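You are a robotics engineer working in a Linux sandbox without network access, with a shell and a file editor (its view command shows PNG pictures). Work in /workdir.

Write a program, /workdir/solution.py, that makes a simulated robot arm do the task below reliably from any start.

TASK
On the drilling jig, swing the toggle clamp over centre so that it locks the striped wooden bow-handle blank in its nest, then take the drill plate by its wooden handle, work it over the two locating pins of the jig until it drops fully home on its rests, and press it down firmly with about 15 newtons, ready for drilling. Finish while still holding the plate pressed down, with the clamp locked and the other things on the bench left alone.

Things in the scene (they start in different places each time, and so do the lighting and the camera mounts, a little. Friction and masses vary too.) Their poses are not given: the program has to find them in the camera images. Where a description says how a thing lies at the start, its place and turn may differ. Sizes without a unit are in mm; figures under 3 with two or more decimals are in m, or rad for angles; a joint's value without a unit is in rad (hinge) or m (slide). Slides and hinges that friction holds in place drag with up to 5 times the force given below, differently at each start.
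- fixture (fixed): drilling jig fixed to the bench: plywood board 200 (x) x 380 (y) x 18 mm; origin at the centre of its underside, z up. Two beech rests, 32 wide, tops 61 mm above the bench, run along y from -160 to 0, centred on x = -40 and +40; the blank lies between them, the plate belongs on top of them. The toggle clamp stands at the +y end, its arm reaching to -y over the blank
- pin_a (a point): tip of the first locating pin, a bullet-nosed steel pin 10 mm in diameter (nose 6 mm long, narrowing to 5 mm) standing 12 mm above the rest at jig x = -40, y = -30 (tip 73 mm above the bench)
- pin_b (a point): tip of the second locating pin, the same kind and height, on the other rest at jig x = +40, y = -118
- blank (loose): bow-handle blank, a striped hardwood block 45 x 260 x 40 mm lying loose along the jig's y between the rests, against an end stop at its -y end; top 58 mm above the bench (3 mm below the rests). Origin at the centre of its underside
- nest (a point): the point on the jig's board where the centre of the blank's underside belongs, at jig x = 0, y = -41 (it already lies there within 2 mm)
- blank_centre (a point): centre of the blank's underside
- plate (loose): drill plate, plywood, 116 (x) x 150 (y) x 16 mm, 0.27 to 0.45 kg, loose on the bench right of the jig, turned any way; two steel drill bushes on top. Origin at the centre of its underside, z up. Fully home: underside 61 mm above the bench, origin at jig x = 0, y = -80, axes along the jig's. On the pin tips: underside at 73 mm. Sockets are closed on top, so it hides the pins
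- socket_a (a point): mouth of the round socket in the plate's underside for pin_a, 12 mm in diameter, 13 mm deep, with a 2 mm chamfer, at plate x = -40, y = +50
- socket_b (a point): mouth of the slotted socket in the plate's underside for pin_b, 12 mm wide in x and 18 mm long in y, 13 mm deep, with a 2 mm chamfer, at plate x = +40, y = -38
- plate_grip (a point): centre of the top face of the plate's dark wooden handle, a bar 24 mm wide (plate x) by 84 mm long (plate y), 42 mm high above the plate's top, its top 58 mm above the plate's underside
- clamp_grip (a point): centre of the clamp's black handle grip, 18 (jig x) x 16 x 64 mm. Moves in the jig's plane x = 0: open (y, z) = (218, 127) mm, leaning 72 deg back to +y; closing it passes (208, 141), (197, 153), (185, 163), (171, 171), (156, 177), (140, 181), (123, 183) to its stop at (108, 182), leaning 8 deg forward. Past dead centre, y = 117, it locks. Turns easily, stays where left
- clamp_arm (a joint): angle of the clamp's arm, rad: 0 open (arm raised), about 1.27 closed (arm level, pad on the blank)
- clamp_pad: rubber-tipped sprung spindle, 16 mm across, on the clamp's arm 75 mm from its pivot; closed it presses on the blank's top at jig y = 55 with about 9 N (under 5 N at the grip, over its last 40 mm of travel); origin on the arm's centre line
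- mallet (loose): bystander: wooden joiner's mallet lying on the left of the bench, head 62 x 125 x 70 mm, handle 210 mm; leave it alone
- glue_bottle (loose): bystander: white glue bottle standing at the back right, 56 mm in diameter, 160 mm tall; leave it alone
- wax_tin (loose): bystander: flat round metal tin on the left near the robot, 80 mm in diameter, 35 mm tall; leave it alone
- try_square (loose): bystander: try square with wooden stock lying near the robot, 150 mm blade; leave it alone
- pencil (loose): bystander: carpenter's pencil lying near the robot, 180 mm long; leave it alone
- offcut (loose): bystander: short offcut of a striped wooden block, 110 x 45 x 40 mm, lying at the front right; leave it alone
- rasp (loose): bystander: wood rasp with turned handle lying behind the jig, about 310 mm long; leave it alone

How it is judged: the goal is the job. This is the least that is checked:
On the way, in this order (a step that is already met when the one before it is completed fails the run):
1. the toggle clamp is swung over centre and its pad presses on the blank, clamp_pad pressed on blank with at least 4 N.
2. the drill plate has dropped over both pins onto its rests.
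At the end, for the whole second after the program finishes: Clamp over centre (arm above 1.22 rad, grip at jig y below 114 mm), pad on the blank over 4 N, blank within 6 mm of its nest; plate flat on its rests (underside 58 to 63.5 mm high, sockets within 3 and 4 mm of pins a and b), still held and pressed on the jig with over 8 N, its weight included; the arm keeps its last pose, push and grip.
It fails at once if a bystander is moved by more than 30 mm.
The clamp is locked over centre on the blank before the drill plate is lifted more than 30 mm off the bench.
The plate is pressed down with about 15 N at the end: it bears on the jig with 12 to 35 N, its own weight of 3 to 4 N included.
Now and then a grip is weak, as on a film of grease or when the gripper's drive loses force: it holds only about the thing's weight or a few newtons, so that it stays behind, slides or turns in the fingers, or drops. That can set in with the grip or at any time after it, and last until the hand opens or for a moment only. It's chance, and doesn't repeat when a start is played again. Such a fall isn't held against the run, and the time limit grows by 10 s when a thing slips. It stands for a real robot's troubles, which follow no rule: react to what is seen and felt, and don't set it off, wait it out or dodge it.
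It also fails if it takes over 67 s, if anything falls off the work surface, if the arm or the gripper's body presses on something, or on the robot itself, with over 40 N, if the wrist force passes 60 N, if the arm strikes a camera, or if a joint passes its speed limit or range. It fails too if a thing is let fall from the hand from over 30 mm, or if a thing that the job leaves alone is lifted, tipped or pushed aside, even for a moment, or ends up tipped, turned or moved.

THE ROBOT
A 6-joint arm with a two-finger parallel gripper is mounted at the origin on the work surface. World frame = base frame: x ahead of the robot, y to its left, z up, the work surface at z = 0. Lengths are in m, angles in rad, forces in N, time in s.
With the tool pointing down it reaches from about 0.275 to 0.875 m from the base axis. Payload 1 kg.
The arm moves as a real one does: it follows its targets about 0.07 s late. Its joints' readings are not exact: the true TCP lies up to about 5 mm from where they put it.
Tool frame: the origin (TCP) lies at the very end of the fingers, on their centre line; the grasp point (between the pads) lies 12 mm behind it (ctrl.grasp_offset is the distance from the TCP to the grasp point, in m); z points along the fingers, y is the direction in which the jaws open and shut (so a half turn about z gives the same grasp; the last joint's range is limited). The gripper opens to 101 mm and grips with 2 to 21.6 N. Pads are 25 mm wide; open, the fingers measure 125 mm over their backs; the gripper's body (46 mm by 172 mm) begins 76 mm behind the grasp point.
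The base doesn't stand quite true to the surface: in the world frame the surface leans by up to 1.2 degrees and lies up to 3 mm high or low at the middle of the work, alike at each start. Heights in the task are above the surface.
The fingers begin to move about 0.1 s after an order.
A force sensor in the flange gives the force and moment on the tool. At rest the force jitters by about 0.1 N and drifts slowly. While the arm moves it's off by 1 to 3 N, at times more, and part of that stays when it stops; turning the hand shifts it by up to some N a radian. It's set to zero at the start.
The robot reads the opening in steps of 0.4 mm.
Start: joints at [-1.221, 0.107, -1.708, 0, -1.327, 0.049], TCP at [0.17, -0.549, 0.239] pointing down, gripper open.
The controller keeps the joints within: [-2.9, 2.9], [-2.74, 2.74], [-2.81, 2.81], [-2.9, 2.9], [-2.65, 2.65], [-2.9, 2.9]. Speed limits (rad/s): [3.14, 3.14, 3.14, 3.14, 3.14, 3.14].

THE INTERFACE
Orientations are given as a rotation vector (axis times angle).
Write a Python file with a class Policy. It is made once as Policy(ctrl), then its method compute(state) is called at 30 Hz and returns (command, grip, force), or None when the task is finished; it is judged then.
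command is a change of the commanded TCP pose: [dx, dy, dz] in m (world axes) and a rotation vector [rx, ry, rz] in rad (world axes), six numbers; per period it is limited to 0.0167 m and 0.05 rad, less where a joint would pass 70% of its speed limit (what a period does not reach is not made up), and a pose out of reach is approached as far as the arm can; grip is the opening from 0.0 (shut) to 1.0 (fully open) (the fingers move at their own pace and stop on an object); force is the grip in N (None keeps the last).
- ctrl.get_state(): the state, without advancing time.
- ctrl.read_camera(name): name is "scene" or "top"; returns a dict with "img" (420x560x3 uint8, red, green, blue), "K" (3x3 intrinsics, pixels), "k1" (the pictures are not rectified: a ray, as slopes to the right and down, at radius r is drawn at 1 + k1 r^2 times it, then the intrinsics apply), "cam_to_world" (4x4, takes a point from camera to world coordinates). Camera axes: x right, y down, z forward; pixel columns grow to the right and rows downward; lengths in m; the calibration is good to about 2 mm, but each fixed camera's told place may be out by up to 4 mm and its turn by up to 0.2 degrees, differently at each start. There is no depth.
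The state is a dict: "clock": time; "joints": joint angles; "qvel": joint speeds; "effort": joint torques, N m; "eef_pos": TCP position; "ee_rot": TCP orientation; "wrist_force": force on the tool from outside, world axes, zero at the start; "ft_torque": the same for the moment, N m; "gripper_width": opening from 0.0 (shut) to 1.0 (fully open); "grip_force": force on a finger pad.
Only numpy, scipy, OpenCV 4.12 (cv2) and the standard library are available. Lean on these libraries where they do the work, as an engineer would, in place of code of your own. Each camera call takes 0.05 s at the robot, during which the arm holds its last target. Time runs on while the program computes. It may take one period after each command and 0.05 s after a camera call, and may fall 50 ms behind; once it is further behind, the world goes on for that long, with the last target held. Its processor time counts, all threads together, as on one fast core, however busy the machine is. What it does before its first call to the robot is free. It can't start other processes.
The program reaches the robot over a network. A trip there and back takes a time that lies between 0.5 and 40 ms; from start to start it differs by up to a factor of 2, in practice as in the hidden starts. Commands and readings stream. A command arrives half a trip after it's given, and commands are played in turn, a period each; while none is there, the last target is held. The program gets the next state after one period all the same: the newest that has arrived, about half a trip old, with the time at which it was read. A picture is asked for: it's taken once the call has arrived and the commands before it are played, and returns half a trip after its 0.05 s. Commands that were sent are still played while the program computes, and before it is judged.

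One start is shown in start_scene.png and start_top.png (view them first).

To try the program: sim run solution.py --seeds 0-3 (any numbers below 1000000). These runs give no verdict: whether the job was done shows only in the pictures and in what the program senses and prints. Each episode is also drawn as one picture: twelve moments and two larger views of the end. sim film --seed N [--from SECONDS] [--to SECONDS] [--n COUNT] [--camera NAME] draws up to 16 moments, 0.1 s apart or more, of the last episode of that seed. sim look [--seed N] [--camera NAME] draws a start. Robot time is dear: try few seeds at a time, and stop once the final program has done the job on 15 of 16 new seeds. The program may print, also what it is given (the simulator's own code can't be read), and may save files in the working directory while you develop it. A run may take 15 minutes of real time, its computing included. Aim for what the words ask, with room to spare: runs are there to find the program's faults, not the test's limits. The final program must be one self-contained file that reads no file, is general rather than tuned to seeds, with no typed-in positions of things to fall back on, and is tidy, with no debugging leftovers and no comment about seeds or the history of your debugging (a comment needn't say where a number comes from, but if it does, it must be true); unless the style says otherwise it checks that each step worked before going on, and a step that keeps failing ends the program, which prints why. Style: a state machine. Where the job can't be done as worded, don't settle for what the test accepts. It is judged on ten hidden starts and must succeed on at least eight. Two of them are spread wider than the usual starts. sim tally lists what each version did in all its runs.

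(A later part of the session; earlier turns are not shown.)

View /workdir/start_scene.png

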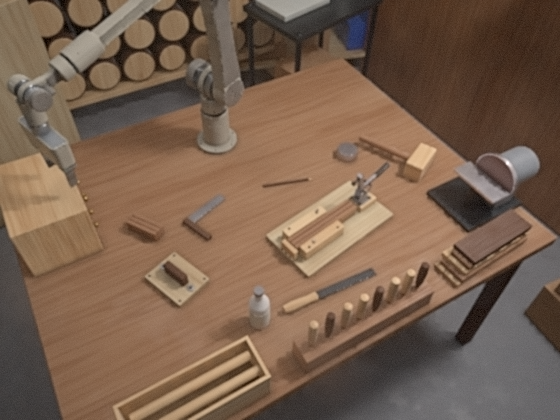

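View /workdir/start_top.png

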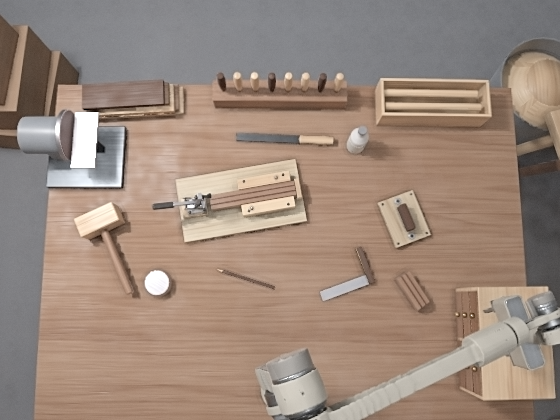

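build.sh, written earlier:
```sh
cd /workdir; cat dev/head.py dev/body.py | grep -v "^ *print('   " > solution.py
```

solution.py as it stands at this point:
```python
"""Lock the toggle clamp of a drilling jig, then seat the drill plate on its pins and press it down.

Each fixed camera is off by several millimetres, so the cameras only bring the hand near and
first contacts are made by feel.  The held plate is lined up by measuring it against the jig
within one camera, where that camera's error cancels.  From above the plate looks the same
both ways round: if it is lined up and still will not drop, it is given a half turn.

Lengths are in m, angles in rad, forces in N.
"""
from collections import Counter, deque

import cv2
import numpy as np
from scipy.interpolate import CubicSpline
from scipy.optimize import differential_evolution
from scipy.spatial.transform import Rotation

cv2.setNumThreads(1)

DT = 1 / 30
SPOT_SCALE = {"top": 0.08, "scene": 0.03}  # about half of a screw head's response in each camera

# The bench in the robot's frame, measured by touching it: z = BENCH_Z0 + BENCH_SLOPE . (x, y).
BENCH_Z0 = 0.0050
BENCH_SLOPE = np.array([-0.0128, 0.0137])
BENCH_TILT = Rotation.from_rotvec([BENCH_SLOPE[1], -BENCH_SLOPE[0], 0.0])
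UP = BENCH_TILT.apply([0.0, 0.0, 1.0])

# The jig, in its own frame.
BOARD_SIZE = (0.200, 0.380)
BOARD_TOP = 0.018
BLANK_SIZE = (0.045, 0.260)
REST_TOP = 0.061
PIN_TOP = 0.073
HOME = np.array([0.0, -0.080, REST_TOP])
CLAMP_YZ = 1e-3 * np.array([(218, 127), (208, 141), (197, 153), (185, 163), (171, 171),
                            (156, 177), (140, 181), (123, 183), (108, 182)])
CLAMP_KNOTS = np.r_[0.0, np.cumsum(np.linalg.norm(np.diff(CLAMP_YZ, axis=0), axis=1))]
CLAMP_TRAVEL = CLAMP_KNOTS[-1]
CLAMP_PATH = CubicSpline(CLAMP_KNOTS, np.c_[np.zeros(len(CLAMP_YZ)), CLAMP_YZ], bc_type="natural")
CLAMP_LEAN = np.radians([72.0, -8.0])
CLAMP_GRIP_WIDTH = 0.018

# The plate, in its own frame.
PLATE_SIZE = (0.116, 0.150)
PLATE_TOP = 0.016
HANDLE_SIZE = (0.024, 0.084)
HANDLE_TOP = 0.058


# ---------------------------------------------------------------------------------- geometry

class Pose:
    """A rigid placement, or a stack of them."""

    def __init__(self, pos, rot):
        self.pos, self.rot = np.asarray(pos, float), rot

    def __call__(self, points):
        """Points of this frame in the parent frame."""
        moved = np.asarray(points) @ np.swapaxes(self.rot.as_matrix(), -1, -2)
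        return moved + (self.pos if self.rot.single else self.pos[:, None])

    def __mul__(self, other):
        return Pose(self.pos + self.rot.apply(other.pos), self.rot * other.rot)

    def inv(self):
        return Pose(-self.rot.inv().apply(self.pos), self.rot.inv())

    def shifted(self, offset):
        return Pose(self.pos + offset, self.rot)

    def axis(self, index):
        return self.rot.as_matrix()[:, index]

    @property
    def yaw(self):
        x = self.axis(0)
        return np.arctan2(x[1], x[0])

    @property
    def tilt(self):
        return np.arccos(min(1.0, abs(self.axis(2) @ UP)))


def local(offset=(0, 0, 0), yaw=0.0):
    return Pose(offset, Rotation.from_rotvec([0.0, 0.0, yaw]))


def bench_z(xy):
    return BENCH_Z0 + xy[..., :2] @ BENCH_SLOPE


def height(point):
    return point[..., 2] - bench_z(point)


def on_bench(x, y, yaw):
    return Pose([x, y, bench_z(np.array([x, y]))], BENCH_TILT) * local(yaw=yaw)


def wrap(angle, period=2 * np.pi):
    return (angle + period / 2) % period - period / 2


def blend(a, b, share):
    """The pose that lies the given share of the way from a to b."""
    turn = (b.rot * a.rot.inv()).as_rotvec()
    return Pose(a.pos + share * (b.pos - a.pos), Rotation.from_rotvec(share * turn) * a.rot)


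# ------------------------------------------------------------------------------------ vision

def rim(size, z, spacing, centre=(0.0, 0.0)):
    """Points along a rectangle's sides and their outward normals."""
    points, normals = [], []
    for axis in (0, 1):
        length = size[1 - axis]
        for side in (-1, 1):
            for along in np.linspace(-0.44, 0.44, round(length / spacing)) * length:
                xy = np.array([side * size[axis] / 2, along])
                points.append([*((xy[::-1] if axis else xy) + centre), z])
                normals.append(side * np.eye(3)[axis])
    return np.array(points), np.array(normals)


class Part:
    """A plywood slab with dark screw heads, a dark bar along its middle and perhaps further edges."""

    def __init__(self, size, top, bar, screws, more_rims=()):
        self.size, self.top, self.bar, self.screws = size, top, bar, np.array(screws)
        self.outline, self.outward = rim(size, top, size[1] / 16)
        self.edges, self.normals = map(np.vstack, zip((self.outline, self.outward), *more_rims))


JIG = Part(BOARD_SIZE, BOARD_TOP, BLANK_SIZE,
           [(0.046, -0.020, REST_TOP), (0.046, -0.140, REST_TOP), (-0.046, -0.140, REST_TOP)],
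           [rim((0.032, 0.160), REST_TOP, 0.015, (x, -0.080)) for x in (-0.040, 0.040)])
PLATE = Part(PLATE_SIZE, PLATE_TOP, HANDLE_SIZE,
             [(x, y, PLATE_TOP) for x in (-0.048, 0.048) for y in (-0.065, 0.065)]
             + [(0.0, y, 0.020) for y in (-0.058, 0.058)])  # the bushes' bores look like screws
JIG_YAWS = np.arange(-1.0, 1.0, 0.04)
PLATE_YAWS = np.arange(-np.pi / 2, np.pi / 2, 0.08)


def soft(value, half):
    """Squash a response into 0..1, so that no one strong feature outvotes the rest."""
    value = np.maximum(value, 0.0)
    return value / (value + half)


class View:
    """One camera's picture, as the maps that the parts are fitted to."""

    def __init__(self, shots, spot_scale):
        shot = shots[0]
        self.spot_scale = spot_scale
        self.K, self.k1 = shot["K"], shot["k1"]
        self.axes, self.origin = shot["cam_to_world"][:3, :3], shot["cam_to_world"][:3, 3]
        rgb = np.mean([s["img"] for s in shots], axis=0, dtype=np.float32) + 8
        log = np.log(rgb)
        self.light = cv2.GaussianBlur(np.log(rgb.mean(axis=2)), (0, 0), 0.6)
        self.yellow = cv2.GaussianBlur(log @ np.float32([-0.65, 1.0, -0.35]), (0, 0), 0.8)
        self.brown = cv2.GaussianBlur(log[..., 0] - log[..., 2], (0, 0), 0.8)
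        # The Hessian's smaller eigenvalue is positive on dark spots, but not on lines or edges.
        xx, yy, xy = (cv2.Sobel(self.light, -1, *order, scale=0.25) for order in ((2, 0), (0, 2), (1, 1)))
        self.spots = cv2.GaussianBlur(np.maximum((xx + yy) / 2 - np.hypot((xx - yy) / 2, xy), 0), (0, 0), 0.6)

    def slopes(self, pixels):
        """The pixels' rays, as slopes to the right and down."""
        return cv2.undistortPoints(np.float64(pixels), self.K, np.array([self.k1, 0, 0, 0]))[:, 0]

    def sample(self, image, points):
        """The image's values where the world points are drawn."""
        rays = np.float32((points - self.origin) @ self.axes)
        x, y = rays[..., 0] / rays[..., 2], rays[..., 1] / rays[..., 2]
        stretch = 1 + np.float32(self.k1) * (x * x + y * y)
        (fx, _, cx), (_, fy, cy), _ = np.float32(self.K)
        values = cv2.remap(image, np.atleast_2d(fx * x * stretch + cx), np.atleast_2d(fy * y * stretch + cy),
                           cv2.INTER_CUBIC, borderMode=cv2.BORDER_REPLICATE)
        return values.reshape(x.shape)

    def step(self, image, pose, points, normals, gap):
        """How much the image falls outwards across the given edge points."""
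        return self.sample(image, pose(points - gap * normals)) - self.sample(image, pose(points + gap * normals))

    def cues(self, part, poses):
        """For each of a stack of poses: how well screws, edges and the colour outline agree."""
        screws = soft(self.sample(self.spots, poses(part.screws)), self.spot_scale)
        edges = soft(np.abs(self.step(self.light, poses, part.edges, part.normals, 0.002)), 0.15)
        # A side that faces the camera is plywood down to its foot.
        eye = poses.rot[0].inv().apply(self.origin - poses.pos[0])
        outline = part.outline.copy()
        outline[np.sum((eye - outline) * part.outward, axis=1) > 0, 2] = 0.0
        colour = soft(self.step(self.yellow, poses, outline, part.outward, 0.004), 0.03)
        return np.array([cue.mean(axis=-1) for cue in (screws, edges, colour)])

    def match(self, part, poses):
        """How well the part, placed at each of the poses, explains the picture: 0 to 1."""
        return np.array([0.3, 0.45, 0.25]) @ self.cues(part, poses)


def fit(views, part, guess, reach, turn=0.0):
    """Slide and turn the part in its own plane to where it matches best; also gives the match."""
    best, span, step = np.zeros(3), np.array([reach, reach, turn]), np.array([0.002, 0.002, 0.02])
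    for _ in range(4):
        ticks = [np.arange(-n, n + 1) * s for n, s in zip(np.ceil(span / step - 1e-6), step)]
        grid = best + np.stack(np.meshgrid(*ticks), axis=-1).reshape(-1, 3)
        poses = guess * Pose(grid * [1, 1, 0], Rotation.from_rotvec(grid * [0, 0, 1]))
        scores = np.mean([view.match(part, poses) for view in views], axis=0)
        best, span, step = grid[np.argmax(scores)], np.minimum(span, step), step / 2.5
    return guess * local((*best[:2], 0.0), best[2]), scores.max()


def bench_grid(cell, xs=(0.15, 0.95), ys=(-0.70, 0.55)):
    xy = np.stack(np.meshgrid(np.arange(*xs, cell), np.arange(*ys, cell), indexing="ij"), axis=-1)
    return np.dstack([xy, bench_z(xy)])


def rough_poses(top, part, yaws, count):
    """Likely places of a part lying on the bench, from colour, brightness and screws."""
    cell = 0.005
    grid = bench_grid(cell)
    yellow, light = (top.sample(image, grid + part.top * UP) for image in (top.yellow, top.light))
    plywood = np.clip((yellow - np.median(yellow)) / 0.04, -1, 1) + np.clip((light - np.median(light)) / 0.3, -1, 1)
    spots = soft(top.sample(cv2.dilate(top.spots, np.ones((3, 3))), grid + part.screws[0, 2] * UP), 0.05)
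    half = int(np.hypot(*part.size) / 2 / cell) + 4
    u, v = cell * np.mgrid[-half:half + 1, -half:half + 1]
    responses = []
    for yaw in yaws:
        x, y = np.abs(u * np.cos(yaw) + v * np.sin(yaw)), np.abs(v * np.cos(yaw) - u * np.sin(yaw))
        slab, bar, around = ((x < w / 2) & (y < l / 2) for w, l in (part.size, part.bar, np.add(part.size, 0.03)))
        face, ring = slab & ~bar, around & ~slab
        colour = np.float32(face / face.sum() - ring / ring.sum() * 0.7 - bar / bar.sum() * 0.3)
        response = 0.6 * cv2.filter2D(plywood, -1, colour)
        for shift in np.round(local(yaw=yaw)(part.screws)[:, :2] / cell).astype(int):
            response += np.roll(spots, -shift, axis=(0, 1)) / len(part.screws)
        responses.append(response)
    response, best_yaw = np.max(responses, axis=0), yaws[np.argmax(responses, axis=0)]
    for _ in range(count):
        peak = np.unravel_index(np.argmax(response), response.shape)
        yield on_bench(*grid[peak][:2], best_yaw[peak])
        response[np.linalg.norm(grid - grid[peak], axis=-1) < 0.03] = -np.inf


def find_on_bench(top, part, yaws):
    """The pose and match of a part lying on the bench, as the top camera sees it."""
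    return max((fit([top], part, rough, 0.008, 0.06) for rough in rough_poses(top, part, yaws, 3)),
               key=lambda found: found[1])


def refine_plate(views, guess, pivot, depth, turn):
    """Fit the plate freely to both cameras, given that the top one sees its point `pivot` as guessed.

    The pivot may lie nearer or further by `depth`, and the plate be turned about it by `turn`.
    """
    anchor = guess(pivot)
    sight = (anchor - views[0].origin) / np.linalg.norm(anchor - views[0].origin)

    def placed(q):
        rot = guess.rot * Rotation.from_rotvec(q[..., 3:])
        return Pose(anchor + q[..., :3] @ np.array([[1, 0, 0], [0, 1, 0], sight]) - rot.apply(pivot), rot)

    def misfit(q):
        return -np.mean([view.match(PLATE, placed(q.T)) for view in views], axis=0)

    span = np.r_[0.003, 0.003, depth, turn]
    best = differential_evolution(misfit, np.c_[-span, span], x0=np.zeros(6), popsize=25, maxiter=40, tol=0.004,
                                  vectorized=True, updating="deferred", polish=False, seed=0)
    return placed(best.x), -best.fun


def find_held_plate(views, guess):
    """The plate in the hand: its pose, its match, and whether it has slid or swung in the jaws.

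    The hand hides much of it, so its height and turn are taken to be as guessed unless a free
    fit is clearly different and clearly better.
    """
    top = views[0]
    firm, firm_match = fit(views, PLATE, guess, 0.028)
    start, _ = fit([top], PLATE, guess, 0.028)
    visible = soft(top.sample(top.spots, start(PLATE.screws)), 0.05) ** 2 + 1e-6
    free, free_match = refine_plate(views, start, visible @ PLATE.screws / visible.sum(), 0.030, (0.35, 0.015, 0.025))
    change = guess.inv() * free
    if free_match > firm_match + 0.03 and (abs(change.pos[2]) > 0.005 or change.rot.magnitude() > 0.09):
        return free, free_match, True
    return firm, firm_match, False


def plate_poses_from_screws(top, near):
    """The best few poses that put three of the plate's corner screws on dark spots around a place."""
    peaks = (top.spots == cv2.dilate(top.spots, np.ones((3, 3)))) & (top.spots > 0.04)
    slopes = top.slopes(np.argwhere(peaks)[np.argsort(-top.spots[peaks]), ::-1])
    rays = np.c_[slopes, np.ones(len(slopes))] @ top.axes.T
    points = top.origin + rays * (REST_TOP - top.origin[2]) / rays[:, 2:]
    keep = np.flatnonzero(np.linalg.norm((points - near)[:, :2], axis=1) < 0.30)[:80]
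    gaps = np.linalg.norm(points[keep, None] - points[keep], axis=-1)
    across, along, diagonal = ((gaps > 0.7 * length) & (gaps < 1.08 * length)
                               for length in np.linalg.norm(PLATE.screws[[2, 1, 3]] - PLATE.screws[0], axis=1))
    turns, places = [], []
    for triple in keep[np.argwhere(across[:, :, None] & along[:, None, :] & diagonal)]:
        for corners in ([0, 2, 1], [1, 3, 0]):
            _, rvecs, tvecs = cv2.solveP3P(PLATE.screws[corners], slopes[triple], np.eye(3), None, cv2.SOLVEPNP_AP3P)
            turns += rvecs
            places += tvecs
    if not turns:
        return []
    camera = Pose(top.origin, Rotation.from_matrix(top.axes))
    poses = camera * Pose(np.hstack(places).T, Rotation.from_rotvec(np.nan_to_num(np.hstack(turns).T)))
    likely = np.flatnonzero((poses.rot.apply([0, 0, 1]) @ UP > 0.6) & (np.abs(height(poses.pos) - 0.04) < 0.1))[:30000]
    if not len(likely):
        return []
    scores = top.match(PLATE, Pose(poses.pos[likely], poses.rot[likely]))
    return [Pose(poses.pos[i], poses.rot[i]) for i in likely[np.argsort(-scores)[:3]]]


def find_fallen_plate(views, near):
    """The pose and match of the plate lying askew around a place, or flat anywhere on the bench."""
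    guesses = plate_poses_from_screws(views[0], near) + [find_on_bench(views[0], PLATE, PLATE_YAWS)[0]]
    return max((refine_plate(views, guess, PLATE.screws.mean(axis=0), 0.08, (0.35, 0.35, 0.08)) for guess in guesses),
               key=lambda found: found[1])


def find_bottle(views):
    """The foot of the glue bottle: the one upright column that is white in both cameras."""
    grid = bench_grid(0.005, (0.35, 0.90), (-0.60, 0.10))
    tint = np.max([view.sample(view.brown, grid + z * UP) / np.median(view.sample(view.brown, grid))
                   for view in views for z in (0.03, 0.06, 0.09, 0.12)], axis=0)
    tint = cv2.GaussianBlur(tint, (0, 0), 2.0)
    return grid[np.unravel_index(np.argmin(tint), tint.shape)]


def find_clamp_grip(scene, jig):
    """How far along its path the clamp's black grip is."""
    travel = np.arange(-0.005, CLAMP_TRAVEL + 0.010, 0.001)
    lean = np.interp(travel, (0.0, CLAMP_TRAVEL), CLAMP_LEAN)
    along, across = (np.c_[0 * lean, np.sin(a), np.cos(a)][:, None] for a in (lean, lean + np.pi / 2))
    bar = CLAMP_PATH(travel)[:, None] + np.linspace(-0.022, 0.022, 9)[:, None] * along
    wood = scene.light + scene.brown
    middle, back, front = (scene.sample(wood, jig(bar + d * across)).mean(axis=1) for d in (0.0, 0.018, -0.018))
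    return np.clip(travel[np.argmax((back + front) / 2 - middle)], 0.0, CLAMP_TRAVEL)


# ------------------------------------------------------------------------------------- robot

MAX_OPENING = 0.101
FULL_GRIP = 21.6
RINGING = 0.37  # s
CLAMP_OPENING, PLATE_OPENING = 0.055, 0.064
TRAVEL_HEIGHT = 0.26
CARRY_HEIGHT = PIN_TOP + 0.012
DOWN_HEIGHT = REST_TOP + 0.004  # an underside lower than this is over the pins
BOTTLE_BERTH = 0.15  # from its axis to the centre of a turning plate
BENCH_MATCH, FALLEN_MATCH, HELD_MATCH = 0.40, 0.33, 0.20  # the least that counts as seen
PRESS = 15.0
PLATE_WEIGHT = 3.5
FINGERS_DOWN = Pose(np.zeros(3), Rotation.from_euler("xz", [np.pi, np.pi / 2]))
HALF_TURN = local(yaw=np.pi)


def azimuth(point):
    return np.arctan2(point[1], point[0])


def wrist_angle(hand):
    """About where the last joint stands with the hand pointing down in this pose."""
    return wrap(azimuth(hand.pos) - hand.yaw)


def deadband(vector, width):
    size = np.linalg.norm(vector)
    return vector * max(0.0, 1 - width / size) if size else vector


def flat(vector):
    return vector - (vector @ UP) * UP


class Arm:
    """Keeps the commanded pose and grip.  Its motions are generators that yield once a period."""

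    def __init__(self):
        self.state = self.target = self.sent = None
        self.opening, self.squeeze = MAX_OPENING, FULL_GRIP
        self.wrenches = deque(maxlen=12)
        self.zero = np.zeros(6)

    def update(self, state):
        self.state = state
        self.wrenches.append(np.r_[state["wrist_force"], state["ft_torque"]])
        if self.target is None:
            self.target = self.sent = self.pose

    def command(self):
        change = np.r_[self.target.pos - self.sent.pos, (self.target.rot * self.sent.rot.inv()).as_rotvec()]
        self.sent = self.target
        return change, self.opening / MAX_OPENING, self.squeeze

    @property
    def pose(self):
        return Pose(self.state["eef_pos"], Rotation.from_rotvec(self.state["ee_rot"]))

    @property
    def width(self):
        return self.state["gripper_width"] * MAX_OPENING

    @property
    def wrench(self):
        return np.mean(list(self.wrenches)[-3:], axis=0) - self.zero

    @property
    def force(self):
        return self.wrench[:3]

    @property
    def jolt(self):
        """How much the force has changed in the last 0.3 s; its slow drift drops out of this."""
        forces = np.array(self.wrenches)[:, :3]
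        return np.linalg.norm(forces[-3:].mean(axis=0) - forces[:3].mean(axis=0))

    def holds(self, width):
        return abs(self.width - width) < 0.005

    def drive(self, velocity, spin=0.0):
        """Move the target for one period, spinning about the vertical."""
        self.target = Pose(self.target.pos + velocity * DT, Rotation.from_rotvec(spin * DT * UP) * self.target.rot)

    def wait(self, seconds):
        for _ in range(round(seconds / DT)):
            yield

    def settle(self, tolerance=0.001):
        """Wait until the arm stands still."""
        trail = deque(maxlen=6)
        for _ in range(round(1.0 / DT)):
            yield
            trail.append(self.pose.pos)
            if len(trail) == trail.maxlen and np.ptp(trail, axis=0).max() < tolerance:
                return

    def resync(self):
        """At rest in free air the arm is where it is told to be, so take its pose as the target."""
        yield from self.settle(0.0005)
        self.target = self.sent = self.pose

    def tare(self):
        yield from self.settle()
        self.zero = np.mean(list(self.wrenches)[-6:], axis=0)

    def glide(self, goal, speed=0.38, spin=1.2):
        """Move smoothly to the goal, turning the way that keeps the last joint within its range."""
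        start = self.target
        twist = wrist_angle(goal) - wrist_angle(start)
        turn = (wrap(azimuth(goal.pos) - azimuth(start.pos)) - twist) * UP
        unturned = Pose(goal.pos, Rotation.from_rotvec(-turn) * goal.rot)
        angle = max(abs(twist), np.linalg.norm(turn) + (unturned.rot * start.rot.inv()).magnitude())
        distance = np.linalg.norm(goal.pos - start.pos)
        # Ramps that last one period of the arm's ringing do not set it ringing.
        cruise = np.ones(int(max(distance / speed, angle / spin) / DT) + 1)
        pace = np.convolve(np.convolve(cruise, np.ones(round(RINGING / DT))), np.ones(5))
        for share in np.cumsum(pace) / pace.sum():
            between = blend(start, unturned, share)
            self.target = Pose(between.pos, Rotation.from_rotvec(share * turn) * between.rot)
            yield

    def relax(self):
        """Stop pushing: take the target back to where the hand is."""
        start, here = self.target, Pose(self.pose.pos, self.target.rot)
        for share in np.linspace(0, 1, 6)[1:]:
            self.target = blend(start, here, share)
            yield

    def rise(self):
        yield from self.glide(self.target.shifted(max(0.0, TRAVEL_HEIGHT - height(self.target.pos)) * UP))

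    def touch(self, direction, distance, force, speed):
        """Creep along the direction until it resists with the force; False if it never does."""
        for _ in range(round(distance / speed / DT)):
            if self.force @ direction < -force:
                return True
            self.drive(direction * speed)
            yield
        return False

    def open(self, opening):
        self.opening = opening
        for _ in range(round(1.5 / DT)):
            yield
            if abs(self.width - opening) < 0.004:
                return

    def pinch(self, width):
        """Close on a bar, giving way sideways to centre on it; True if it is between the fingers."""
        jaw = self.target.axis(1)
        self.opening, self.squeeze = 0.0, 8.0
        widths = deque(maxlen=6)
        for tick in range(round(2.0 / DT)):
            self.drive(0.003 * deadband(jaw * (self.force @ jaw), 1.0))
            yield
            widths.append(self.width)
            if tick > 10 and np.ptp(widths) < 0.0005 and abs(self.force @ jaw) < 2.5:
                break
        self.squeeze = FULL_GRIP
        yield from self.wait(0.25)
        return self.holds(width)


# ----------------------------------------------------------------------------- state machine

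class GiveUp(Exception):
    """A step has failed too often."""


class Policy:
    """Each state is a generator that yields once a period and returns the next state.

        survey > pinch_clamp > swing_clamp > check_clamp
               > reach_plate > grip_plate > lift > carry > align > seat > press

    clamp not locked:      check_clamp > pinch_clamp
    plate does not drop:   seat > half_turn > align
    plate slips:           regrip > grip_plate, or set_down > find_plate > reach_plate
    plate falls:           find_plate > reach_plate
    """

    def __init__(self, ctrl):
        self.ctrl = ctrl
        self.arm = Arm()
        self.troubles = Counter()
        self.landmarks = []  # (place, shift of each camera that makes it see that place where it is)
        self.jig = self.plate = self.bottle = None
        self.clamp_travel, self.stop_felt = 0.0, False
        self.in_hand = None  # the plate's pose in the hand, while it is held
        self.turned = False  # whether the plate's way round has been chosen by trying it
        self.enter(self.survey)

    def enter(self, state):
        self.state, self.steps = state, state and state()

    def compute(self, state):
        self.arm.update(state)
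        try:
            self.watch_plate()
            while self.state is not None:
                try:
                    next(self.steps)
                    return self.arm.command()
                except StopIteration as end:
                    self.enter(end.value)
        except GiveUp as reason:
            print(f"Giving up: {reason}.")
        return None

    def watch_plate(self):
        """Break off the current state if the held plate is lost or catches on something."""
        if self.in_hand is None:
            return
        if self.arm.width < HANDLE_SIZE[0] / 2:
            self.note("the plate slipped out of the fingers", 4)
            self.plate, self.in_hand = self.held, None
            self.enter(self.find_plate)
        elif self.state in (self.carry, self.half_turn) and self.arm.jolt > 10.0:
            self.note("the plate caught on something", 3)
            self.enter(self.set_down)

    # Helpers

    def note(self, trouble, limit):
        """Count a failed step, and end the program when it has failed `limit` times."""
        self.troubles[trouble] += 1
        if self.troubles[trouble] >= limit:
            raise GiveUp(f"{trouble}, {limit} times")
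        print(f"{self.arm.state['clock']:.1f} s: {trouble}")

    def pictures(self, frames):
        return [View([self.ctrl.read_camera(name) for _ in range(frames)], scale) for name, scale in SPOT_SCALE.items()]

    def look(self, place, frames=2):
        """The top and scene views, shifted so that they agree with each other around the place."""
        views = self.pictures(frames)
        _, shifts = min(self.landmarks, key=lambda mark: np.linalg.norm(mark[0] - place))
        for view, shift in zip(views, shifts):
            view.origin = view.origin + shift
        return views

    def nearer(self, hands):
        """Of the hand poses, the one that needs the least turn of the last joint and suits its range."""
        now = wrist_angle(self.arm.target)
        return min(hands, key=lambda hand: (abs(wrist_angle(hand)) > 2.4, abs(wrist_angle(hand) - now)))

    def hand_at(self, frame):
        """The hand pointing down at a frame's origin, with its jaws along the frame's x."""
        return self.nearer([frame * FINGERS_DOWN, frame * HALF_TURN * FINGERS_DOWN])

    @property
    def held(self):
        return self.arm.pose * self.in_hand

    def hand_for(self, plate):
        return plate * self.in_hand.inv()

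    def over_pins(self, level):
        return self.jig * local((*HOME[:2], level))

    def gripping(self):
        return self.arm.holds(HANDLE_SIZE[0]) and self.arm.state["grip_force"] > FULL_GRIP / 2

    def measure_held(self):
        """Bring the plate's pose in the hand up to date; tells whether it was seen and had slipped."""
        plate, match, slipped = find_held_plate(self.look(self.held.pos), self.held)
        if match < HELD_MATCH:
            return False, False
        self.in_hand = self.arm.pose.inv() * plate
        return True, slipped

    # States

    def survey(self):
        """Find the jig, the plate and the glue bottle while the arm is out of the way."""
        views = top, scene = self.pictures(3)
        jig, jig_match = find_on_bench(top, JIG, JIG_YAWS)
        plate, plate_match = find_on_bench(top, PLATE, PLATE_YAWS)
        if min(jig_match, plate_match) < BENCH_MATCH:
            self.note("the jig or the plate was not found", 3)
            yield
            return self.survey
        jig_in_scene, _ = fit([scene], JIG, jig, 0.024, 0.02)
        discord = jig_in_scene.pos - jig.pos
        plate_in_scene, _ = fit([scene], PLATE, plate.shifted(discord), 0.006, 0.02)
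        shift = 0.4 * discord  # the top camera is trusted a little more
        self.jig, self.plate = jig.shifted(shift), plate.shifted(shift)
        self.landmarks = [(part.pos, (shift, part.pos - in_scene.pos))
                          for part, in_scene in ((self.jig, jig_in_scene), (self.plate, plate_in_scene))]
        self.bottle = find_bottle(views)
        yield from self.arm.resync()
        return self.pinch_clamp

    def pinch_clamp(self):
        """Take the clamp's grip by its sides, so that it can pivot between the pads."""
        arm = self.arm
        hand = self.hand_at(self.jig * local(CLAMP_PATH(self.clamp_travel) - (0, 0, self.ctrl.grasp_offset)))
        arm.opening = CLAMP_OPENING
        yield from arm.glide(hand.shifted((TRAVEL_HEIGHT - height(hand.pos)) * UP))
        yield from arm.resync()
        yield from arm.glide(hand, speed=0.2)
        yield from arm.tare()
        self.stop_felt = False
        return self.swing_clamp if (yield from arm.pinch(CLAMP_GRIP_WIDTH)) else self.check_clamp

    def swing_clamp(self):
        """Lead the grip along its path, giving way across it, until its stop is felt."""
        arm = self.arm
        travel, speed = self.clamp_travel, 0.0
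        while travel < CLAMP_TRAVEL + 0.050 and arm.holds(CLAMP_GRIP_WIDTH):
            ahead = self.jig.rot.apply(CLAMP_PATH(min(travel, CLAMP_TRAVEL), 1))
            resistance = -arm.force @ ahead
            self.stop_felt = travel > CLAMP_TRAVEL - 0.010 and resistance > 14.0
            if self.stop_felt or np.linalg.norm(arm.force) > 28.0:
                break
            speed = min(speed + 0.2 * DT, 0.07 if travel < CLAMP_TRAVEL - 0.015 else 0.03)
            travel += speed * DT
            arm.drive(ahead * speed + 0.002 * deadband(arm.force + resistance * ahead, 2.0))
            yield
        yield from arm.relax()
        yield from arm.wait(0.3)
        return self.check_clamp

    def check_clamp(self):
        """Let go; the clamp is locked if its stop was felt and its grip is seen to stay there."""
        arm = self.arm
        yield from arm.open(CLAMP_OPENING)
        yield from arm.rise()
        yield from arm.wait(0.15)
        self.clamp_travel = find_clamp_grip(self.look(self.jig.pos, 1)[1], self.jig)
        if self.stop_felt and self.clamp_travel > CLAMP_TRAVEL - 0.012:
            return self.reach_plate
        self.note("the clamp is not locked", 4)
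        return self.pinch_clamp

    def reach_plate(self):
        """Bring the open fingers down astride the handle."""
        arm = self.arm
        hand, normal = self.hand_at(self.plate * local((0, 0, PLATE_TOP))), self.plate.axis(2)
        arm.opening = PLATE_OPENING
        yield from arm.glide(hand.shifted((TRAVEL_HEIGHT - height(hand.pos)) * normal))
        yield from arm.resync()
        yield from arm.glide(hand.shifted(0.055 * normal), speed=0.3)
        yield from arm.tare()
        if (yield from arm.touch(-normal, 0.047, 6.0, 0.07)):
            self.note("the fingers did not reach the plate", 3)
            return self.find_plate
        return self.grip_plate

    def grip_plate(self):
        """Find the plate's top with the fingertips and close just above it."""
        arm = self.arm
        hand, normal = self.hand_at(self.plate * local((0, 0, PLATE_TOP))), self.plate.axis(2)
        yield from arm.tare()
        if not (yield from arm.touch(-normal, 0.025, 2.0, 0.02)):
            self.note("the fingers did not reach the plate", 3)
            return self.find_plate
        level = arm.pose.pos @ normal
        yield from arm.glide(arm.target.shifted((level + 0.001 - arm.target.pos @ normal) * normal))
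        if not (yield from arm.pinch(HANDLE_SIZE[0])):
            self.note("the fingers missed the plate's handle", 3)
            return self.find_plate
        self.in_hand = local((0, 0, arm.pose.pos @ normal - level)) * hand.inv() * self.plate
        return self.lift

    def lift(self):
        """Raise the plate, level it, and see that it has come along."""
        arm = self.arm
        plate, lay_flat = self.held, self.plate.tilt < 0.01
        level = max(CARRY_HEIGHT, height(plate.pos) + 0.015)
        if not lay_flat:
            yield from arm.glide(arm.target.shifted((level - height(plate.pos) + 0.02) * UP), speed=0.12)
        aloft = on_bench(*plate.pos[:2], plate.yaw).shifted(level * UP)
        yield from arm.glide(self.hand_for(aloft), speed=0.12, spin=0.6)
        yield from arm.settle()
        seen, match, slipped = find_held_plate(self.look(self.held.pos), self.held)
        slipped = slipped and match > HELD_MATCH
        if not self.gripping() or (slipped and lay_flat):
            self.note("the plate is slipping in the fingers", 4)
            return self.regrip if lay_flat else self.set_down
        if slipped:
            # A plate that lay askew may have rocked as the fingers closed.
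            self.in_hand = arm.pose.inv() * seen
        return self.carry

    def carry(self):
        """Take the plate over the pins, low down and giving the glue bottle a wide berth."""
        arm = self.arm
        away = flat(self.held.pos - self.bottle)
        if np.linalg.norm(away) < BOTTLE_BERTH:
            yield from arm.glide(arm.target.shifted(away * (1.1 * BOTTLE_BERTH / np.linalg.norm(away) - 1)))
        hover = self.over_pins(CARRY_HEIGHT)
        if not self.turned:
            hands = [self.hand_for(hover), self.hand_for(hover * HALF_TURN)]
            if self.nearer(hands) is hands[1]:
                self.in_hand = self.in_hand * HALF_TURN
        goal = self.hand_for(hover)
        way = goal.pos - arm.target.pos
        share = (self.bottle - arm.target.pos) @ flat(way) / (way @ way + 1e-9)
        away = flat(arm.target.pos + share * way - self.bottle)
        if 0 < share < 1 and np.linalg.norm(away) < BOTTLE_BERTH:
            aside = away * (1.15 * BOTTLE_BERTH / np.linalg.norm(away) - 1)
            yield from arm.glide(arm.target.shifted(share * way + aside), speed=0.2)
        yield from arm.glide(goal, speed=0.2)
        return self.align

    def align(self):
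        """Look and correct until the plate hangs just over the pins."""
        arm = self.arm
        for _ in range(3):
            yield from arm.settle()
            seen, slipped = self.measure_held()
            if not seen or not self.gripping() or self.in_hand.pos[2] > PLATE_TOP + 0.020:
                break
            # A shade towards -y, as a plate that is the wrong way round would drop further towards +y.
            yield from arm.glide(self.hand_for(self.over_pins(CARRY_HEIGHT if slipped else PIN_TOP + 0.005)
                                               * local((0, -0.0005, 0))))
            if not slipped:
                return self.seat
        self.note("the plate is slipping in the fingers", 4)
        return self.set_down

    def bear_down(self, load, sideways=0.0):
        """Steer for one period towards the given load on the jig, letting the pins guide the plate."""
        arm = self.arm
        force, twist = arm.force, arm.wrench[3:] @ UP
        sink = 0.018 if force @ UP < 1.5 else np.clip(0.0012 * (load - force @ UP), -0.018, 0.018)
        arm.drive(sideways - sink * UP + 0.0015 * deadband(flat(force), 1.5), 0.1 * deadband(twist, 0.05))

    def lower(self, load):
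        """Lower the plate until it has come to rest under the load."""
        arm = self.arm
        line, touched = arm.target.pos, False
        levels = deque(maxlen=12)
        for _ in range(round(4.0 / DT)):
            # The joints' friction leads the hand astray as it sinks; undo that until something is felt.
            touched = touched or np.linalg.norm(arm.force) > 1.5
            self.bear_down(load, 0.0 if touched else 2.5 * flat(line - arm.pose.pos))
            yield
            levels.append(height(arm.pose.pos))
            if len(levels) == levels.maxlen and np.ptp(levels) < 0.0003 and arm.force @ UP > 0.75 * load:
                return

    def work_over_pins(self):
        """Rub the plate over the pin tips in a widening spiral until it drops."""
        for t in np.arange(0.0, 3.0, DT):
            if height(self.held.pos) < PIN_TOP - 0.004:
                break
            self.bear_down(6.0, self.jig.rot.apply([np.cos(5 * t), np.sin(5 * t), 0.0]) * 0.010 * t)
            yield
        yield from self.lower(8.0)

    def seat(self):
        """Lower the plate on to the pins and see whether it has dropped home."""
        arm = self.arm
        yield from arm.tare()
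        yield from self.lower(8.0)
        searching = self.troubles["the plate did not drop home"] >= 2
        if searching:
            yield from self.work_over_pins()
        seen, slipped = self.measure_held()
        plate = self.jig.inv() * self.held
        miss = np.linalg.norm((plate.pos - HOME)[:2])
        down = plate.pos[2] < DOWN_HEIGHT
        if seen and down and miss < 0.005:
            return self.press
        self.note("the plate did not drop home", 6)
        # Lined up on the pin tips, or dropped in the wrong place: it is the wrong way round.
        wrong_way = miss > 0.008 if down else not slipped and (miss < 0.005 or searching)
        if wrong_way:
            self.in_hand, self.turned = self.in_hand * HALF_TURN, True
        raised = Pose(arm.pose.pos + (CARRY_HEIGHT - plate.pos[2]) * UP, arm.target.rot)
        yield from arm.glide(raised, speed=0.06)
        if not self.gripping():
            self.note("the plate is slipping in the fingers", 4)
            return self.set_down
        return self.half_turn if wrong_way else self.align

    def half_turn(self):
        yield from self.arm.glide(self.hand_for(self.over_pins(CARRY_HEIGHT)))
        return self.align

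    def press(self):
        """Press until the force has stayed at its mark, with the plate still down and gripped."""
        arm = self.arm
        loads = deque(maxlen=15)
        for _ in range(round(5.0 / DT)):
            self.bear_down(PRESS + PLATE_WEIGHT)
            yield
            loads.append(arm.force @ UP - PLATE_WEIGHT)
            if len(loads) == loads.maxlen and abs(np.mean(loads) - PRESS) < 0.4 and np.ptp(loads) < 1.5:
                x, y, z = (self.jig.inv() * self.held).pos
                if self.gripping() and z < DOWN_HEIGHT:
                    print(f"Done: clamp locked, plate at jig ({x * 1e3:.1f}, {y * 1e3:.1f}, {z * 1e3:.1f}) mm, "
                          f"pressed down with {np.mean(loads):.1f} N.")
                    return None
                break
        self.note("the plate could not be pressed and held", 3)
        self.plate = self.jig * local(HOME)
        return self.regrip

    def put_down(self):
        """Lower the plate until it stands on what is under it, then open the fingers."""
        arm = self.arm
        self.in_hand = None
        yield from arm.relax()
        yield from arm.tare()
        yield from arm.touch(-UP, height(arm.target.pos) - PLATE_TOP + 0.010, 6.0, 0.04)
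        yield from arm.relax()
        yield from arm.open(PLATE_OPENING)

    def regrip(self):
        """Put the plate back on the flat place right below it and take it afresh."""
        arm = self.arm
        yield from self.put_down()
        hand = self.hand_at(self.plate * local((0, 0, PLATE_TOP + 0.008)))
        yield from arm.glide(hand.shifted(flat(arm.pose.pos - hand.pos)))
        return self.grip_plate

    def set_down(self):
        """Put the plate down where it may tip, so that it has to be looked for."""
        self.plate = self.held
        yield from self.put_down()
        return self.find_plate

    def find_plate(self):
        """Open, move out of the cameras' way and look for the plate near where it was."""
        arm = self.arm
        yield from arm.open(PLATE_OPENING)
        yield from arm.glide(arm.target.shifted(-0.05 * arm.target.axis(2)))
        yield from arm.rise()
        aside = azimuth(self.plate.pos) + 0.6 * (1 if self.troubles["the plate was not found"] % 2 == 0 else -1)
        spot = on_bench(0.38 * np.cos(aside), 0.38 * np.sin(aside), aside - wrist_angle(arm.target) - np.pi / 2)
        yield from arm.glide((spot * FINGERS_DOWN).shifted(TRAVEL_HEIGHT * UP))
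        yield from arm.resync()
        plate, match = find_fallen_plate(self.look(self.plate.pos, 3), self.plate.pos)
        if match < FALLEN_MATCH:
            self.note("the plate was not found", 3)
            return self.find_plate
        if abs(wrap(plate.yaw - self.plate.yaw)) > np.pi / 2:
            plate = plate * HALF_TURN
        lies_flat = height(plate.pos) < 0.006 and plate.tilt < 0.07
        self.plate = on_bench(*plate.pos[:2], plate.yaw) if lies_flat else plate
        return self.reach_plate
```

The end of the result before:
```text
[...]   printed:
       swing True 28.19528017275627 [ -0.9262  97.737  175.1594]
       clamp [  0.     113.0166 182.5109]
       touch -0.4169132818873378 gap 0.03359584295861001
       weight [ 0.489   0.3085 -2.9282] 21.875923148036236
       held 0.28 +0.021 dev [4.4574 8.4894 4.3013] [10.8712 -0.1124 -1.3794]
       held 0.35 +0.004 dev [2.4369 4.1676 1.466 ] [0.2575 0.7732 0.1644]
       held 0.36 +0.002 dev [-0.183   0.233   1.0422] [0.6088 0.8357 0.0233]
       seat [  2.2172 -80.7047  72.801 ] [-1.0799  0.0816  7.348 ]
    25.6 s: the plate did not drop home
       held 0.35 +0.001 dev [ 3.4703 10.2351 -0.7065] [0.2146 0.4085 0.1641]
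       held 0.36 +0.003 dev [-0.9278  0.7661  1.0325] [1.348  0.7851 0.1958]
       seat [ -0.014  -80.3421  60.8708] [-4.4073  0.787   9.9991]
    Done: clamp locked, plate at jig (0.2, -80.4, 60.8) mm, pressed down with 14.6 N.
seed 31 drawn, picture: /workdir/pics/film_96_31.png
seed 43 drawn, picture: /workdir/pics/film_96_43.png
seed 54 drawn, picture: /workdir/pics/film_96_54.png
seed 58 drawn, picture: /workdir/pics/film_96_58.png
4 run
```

```bash
cd /workdir; python3 - <<'E'
def rep(s,a,b):
    assert s.count(a)==1,(a,s.count(a)); return s.replace(a,b)
s=open('dev/head.py').read()
s=rep(s,"HANDLE_TOP = 0.058\n","")
s=rep(s,"def wrap(angle, period=2 * np.pi):\n    return (angle + period / 2) % period - period / 2","def wrap(angle):\n    return (angle + np.pi) % (2 * np.pi) - np.pi")
s=rep(s,"against the jig\nwithin one camera, where that camera's error cancels.  From above the plate looks the same\nboth ways round:","against the jig\nin the same pictures, so that the cameras' errors cancel.  From above the plate looks the same\nboth ways round:")
open('dev/head.py','w').write(s)
s=open('dev/body.py').read()
s=rep(s,"DOWN_HEIGHT = REST_TOP + 0.004  # an underside lower than this is over the pins\n","DROPPED_HEIGHT = PIN_TOP - 0.0045  # an underside lower than this is no longer on the pin tips\nHOME_HEIGHT = REST_TOP + 0.0025\n")
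s=rep(s,"down = plate.pos[2] < DOWN_HEIGHT","down = plate.pos[2] < DROPPED_HEIGHT")
s=rep(s,"if seen and down and miss < 0.005:","if seen and down and miss < 0.005 and self.held.tilt < 0.09:")
s=rep(s,"z < DOWN_HEIGHT","z < HOME_HEIGHT")
s=rep(s,"< PIN_TOP - 0.004:","< DROPPED_HEIGHT:")
s=rep(s,'''            yield from arm.glide(self.hand_for(self.over_pins(CARRY_HEIGHT if slipped else PIN_TOP + 0.005)
                                               * local((0, -0.0005, 0))))
''','''            aim = self.over_pins(CARRY_HEIGHT if slipped else PIN_TOP + 0.005) * local((0, -0.0005, 0))
            yield from arm.glide(self.hand_for(aim))
''')
s=rep(s,"    def half_turn(self):\n",'    def half_turn(self):\n        """Swing the plate round, now that its other end is taken to be the +y one."""\n')
s=rep(s,"the plate could not be pressed and held","the plate is not held firmly down on its rests")
open('dev/body.py','w').write(s)
E
bash dev/build.sh; sed -n 318,575p solution.py; sim run solution.py --seeds 1000-1007
```

```text
    guesses = plate_poses_from_screws(views[0], near) + [find_on_bench(views[0], PLATE, PLATE_YAWS)[0]]
    return max((refine_plate(views, guess, PLATE.screws.mean(axis=0), 0.08, (0.35, 0.35, 0.08)) for guess in guesses),
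               key=lambda found: found[1])


def find_bottle(views):
    """The foot of the glue bottle: the one upright column that is white in both cameras."""
    grid = bench_grid(0.005, (0.35, 0.90), (-0.60, 0.10))
    tint = np.max([view.sample(view.brown, grid + z * UP) / np.median(view.sample(view.brown, grid))
                   for view in views for z in (0.03, 0.06, 0.09, 0.12)], axis=0)
    tint = cv2.GaussianBlur(tint, (0, 0), 2.0)
    return grid[np.unravel_index(np.argmin(tint), tint.shape)]


def find_clamp_grip(scene, jig):
    """How far along its path the clamp's black grip is."""
    travel = np.arange(-0.005, CLAMP_TRAVEL + 0.010, 0.001)
    lean = np.interp(travel, (0.0, CLAMP_TRAVEL), CLAMP_LEAN)
    along, across = (np.c_[0 * lean, np.sin(a), np.cos(a)][:, None] for a in (lean, lean + np.pi / 2))
    bar = CLAMP_PATH(travel)[:, None] + np.linspace(-0.022, 0.022, 9)[:, None] * along
    wood = scene.light + scene.brown
    middle, back, front = (scene.sample(wood, jig(bar + d * across)).mean(axis=1) for d in (0.0, 0.018, -0.018))
    return np.clip(travel[np.argmax((back + front) / 2 - middle)], 0.0, CLAMP_TRAVEL)


# ------------------------------------------------------------------------------------- robot

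MAX_OPENING = 0.101
FULL_GRIP = 21.6
RINGING = 0.37  # s
CLAMP_OPENING, PLATE_OPENING = 0.055, 0.064
TRAVEL_HEIGHT = 0.26
CARRY_HEIGHT = PIN_TOP + 0.012
DROPPED_HEIGHT = PIN_TOP - 0.0045  # an underside lower than this is no longer on the pin tips
HOME_HEIGHT = REST_TOP + 0.0025
BOTTLE_BERTH = 0.15  # from its axis to the centre of a turning plate
BENCH_MATCH, FALLEN_MATCH, HELD_MATCH = 0.40, 0.33, 0.20  # the least that counts as seen
PRESS = 15.0
PLATE_WEIGHT = 3.5
FINGERS_DOWN = Pose(np.zeros(3), Rotation.from_euler("xz", [np.pi, np.pi / 2]))
HALF_TURN = local(yaw=np.pi)


def azimuth(point):
    return np.arctan2(point[1], point[0])


def wrist_angle(hand):
    """About where the last joint stands with the hand pointing down in this pose."""
    return wrap(azimuth(hand.pos) - hand.yaw)


def deadband(vector, width):
    size = np.linalg.norm(vector)
    return vector * max(0.0, 1 - width / size) if size else vector


def flat(vector):
    return vector - (vector @ UP) * UP


class Arm:
    """Keeps the commanded pose and grip.  Its motions are generators that yield once a period."""

    def __init__(self):
        self.state = self.target = self.sent = None
        self.opening, self.squeeze = MAX_OPENING, FULL_GRIP
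        self.wrenches = deque(maxlen=12)
        self.zero = np.zeros(6)

    def update(self, state):
        self.state = state
        self.wrenches.append(np.r_[state["wrist_force"], state["ft_torque"]])
        if self.target is None:
            self.target = self.sent = self.pose

    def command(self):
        change = np.r_[self.target.pos - self.sent.pos, (self.target.rot * self.sent.rot.inv()).as_rotvec()]
        self.sent = self.target
        return change, self.opening / MAX_OPENING, self.squeeze

    @property
    def pose(self):
        return Pose(self.state["eef_pos"], Rotation.from_rotvec(self.state["ee_rot"]))

    @property
    def width(self):
        return self.state["gripper_width"] * MAX_OPENING

    @property
    def wrench(self):
        return np.mean(list(self.wrenches)[-3:], axis=0) - self.zero

    @property
    def force(self):
        return self.wrench[:3]

    @property
    def jolt(self):
        """How much the force has changed in the last 0.3 s; its slow drift drops out of this."""
        forces = np.array(self.wrenches)[:, :3]
        return np.linalg.norm(forces[-3:].mean(axis=0) - forces[:3].mean(axis=0))

    def holds(self, width):
        return abs(self.width - width) < 0.005

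    def drive(self, velocity, spin=0.0):
        """Move the target for one period, spinning about the vertical."""
        self.target = Pose(self.target.pos + velocity * DT, Rotation.from_rotvec(spin * DT * UP) * self.target.rot)

    def wait(self, seconds):
        for _ in range(round(seconds / DT)):
            yield

    def settle(self, tolerance=0.001):
        """Wait until the arm stands still."""
        trail = deque(maxlen=6)
        for _ in range(round(1.0 / DT)):
            yield
            trail.append(self.pose.pos)
            if len(trail) == trail.maxlen and np.ptp(trail, axis=0).max() < tolerance:
                return

    def resync(self):
        """At rest in free air the arm is where it is told to be, so take its pose as the target."""
        yield from self.settle(0.0005)
        self.target = self.sent = self.pose

    def tare(self):
        yield from self.settle()
        self.zero = np.mean(list(self.wrenches)[-6:], axis=0)

    def glide(self, goal, speed=0.38, spin=1.2):
        """Move smoothly to the goal, turning the way that keeps the last joint within its range."""
        start = self.target
        twist = wrist_angle(goal) - wrist_angle(start)
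        turn = (wrap(azimuth(goal.pos) - azimuth(start.pos)) - twist) * UP
        unturned = Pose(goal.pos, Rotation.from_rotvec(-turn) * goal.rot)
        angle = max(abs(twist), np.linalg.norm(turn) + (unturned.rot * start.rot.inv()).magnitude())
        distance = np.linalg.norm(goal.pos - start.pos)
        # Ramps that last one period of the arm's ringing do not set it ringing.
        cruise = np.ones(int(max(distance / speed, angle / spin) / DT) + 1)
        pace = np.convolve(np.convolve(cruise, np.ones(round(RINGING / DT))), np.ones(5))
        for share in np.cumsum(pace) / pace.sum():
            between = blend(start, unturned, share)
            self.target = Pose(between.pos, Rotation.from_rotvec(share * turn) * between.rot)
            yield

    def relax(self):
        """Stop pushing: take the target back to where the hand is."""
        start, here = self.target, Pose(self.pose.pos, self.target.rot)
        for share in np.linspace(0, 1, 6)[1:]:
            self.target = blend(start, here, share)
            yield

    def rise(self):
        yield from self.glide(self.target.shifted(max(0.0, TRAVEL_HEIGHT - height(self.target.pos)) * UP))

    def touch(self, direction, distance, force, speed):
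        """Creep along the direction until it resists with the force; False if it never does."""
        for _ in range(round(distance / speed / DT)):
            if self.force @ direction < -force:
                return True
            self.drive(direction * speed)
            yield
        return False

    def open(self, opening):
        self.opening = opening
        for _ in range(round(1.5 / DT)):
            yield
            if abs(self.width - opening) < 0.004:
                return

    def pinch(self, width):
        """Close on a bar, giving way sideways to centre on it; True if it is between the fingers."""
        jaw = self.target.axis(1)
        self.opening, self.squeeze = 0.0, 8.0
        widths = deque(maxlen=6)
        for tick in range(round(2.0 / DT)):
            self.drive(0.003 * deadband(jaw * (self.force @ jaw), 1.0))
            yield
            widths.append(self.width)
            if tick > 10 and np.ptp(widths) < 0.0005 and abs(self.force @ jaw) < 2.5:
                break
        self.squeeze = FULL_GRIP
        yield from self.wait(0.25)
        return self.holds(width)


# ----------------------------------------------------------------------------- state machine

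class GiveUp(Exception):
    """A step has failed too often."""


class Policy:
    """Each state is a generator that yields once a period and returns the next state.

        survey > pinch_clamp > swing_clamp > check_clamp
               > reach_plate > grip_plate > lift > carry > align > seat > press

    clamp not locked:      check_clamp > pinch_clamp
    plate does not drop:   seat > half_turn > align
    plate slips:           regrip > grip_plate, or set_down > find_plate > reach_plate
    plate falls:           find_plate > reach_plate
    """

    def __init__(self, ctrl):
        self.ctrl = ctrl
        self.arm = Arm()
        self.troubles = Counter()
        self.landmarks = []  # (place, shift of each camera that makes it see that place where it is)
        self.jig = self.plate = self.bottle = None
        self.clamp_travel, self.stop_felt = 0.0, False
        self.in_hand = None  # the plate's pose in the hand, while it is held
        self.turned = False  # whether the plate's way round has been chosen by trying it
        self.enter(self.survey)

    def enter(self, state):
        self.state, self.steps = state, state and state()

    def compute(self, state):
        self.arm.update(state)
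        try:
            self.watch_plate()
            while self.state is not None:
                try:
                    next(self.steps)
                    return self.arm.command()
                except StopIteration as end:
                    self.enter(end.value)
        except GiveUp as reason:
            print(f"Giving up: {reason}.")
        return None

    def watch_plate(self):
        """Break off the current state if the held plate is lost or catches on something."""
        if self.in_hand is None:
            return
        if self.arm.width < HANDLE_SIZE[0] / 2:
            self.note("the plate slipped out of the fingers", 4)
            self.plate, self.in_hand = self.held, None
            self.enter(self.find_plate)
        elif self.state in (self.carry, self.half_turn) and self.arm.jolt > 10.0:
            self.note("the plate caught on something", 3)
            self.enter(self.set_down)

    # Helpers

    def note(self, trouble, limit):
        """Count a failed step, and end the program when it has failed `limit` times."""
        self.troubles[trouble] += 1
        if self.troubles[trouble] >= limit:
            raise GiveUp(f"{trouble}, {limit} times")
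        print(f"{self.arm.state['clock']:.1f} s: {trouble}")

    def pictures(self, frames):
seed 1000: ran (30.17 s, 0.55 s of it while the program computed)
  peaks (forces smoothed over 0.04 s; joint_speed as a share of its limit): {'wrist_N': 15.64, 'joint_speed': 0.31}
  printed:
    Done: clamp locked, plate at jig (1.1, -80.1, 60.8) mm, pressed down with 14.6 N.
seed 1001: ran (54.21 s, 1.58 s of it while the program computed)
  peaks (forces smoothed over 0.04 s; joint_speed as a share of its limit): {'wrist_N': 16.14, 'joint_speed': 0.33}
  printed:
    19.5 s: the plate slipped out of the fingers
    31.6 s: the plate slipped out of the fingers
    Done: clamp locked, plate at jig (1.8, -80.6, 60.8) mm, pressed down with 14.6 N.
seed 1002: ran (28.35 s, 0.42 s of it while the program computed)
  peaks (forces smoothed over 0.04 s; joint_speed as a share of its limit): {'wrist_N': 15.48, 'joint_speed': 0.28}
  printed:
    Done: clamp locked, plate at jig (0.7, -80.2, 60.7) mm, pressed down with 14.6 N.
seed 1003: ran (30.44 s, 0.58 s of it while the program computed)
  peaks (forces smoothed over 0.04 s; joint_speed as a share of its limit): {'wrist_N': 16.15, 'joint_speed': 0.28}
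  printed:
    Done: clamp locked, plate at jig (0.6, -80.9, 60.8) mm, pressed down with 14.6 N.
seed 1004: ran (36.04 s, 0.7 s of it while the program computed)
  peaks (forces smoothed over 0.04 s; joint_speed as a share of its limit): {'wrist_N': 15.9, 'joint_speed': 0.38}
  printed:
    24.8 s: the plate did not drop home
    Done: clamp locked, plate at jig (1.6, -80.4, 60.7) mm, pressed down with 14.6 N.
seed 1005: ran (30.47 s, 0.53 s of it while the program computed)
  peaks (forces smoothed over 0.04 s; joint_speed as a share of its limit): {'wrist_N': 15.39, 'joint_speed': 0.31}
  printed:
    Done: clamp locked, plate at jig (1.5, -80.4, 60.4) mm, pressed down with 14.6 N.
seed 1006: ran (72.19 s, 1.47 s of it while the program computed)
  peaks (forces smoothed over 0.04 s; joint_speed as a share of its limit): {'wrist_N': 16.26, 'joint_speed': 0.38}
  printed:
    20.5 s: the plate is slipping in the fingers
    28.3 s: the plate is slipping in the fingers
    36.1 s: the plate is slipping in the fingers
    43.3 s: the plate slipped out of the fingers
    60.7 s: the plate did not drop home
    Done: clamp locked, plate at jig (1.6, -78.5, 60.7) mm, pressed down with 14.6 N.
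seed 1007: ran (37.84 s, 0.77 s of it while the program computed)
  peaks (forces smoothed over 0.04 s; joint_speed as a share of its limit): {'wrist_N': 15.75, 'joint_speed': 0.38}
  printed:
    26.4 s: the plate did not drop home
    Done: clamp locked, plate at jig (1.5, -79.4, 60.7) mm, pressed down with 14.6 N.
seed 1000 drawn, picture: /workdir/pics/film_104_1000.png
seed 1001 drawn, picture: /workdir/pics/film_104_1001.png
seed 1002 drawn, picture: /workdir/pics/film_104_1002.png
seed 1003 drawn, picture: /workdir/pics/film_104_1003.png
seed 1004 drawn, picture: /workdir/pics/film_104_1004.png
seed 1005 drawn, picture: /workdir/pics/film_104_1005.png
seed 1006 drawn, picture: /workdir/pics/film_104_1006.png
seed 1007 drawn, picture: /workdir/pics/film_104_1007.png
8 run
```

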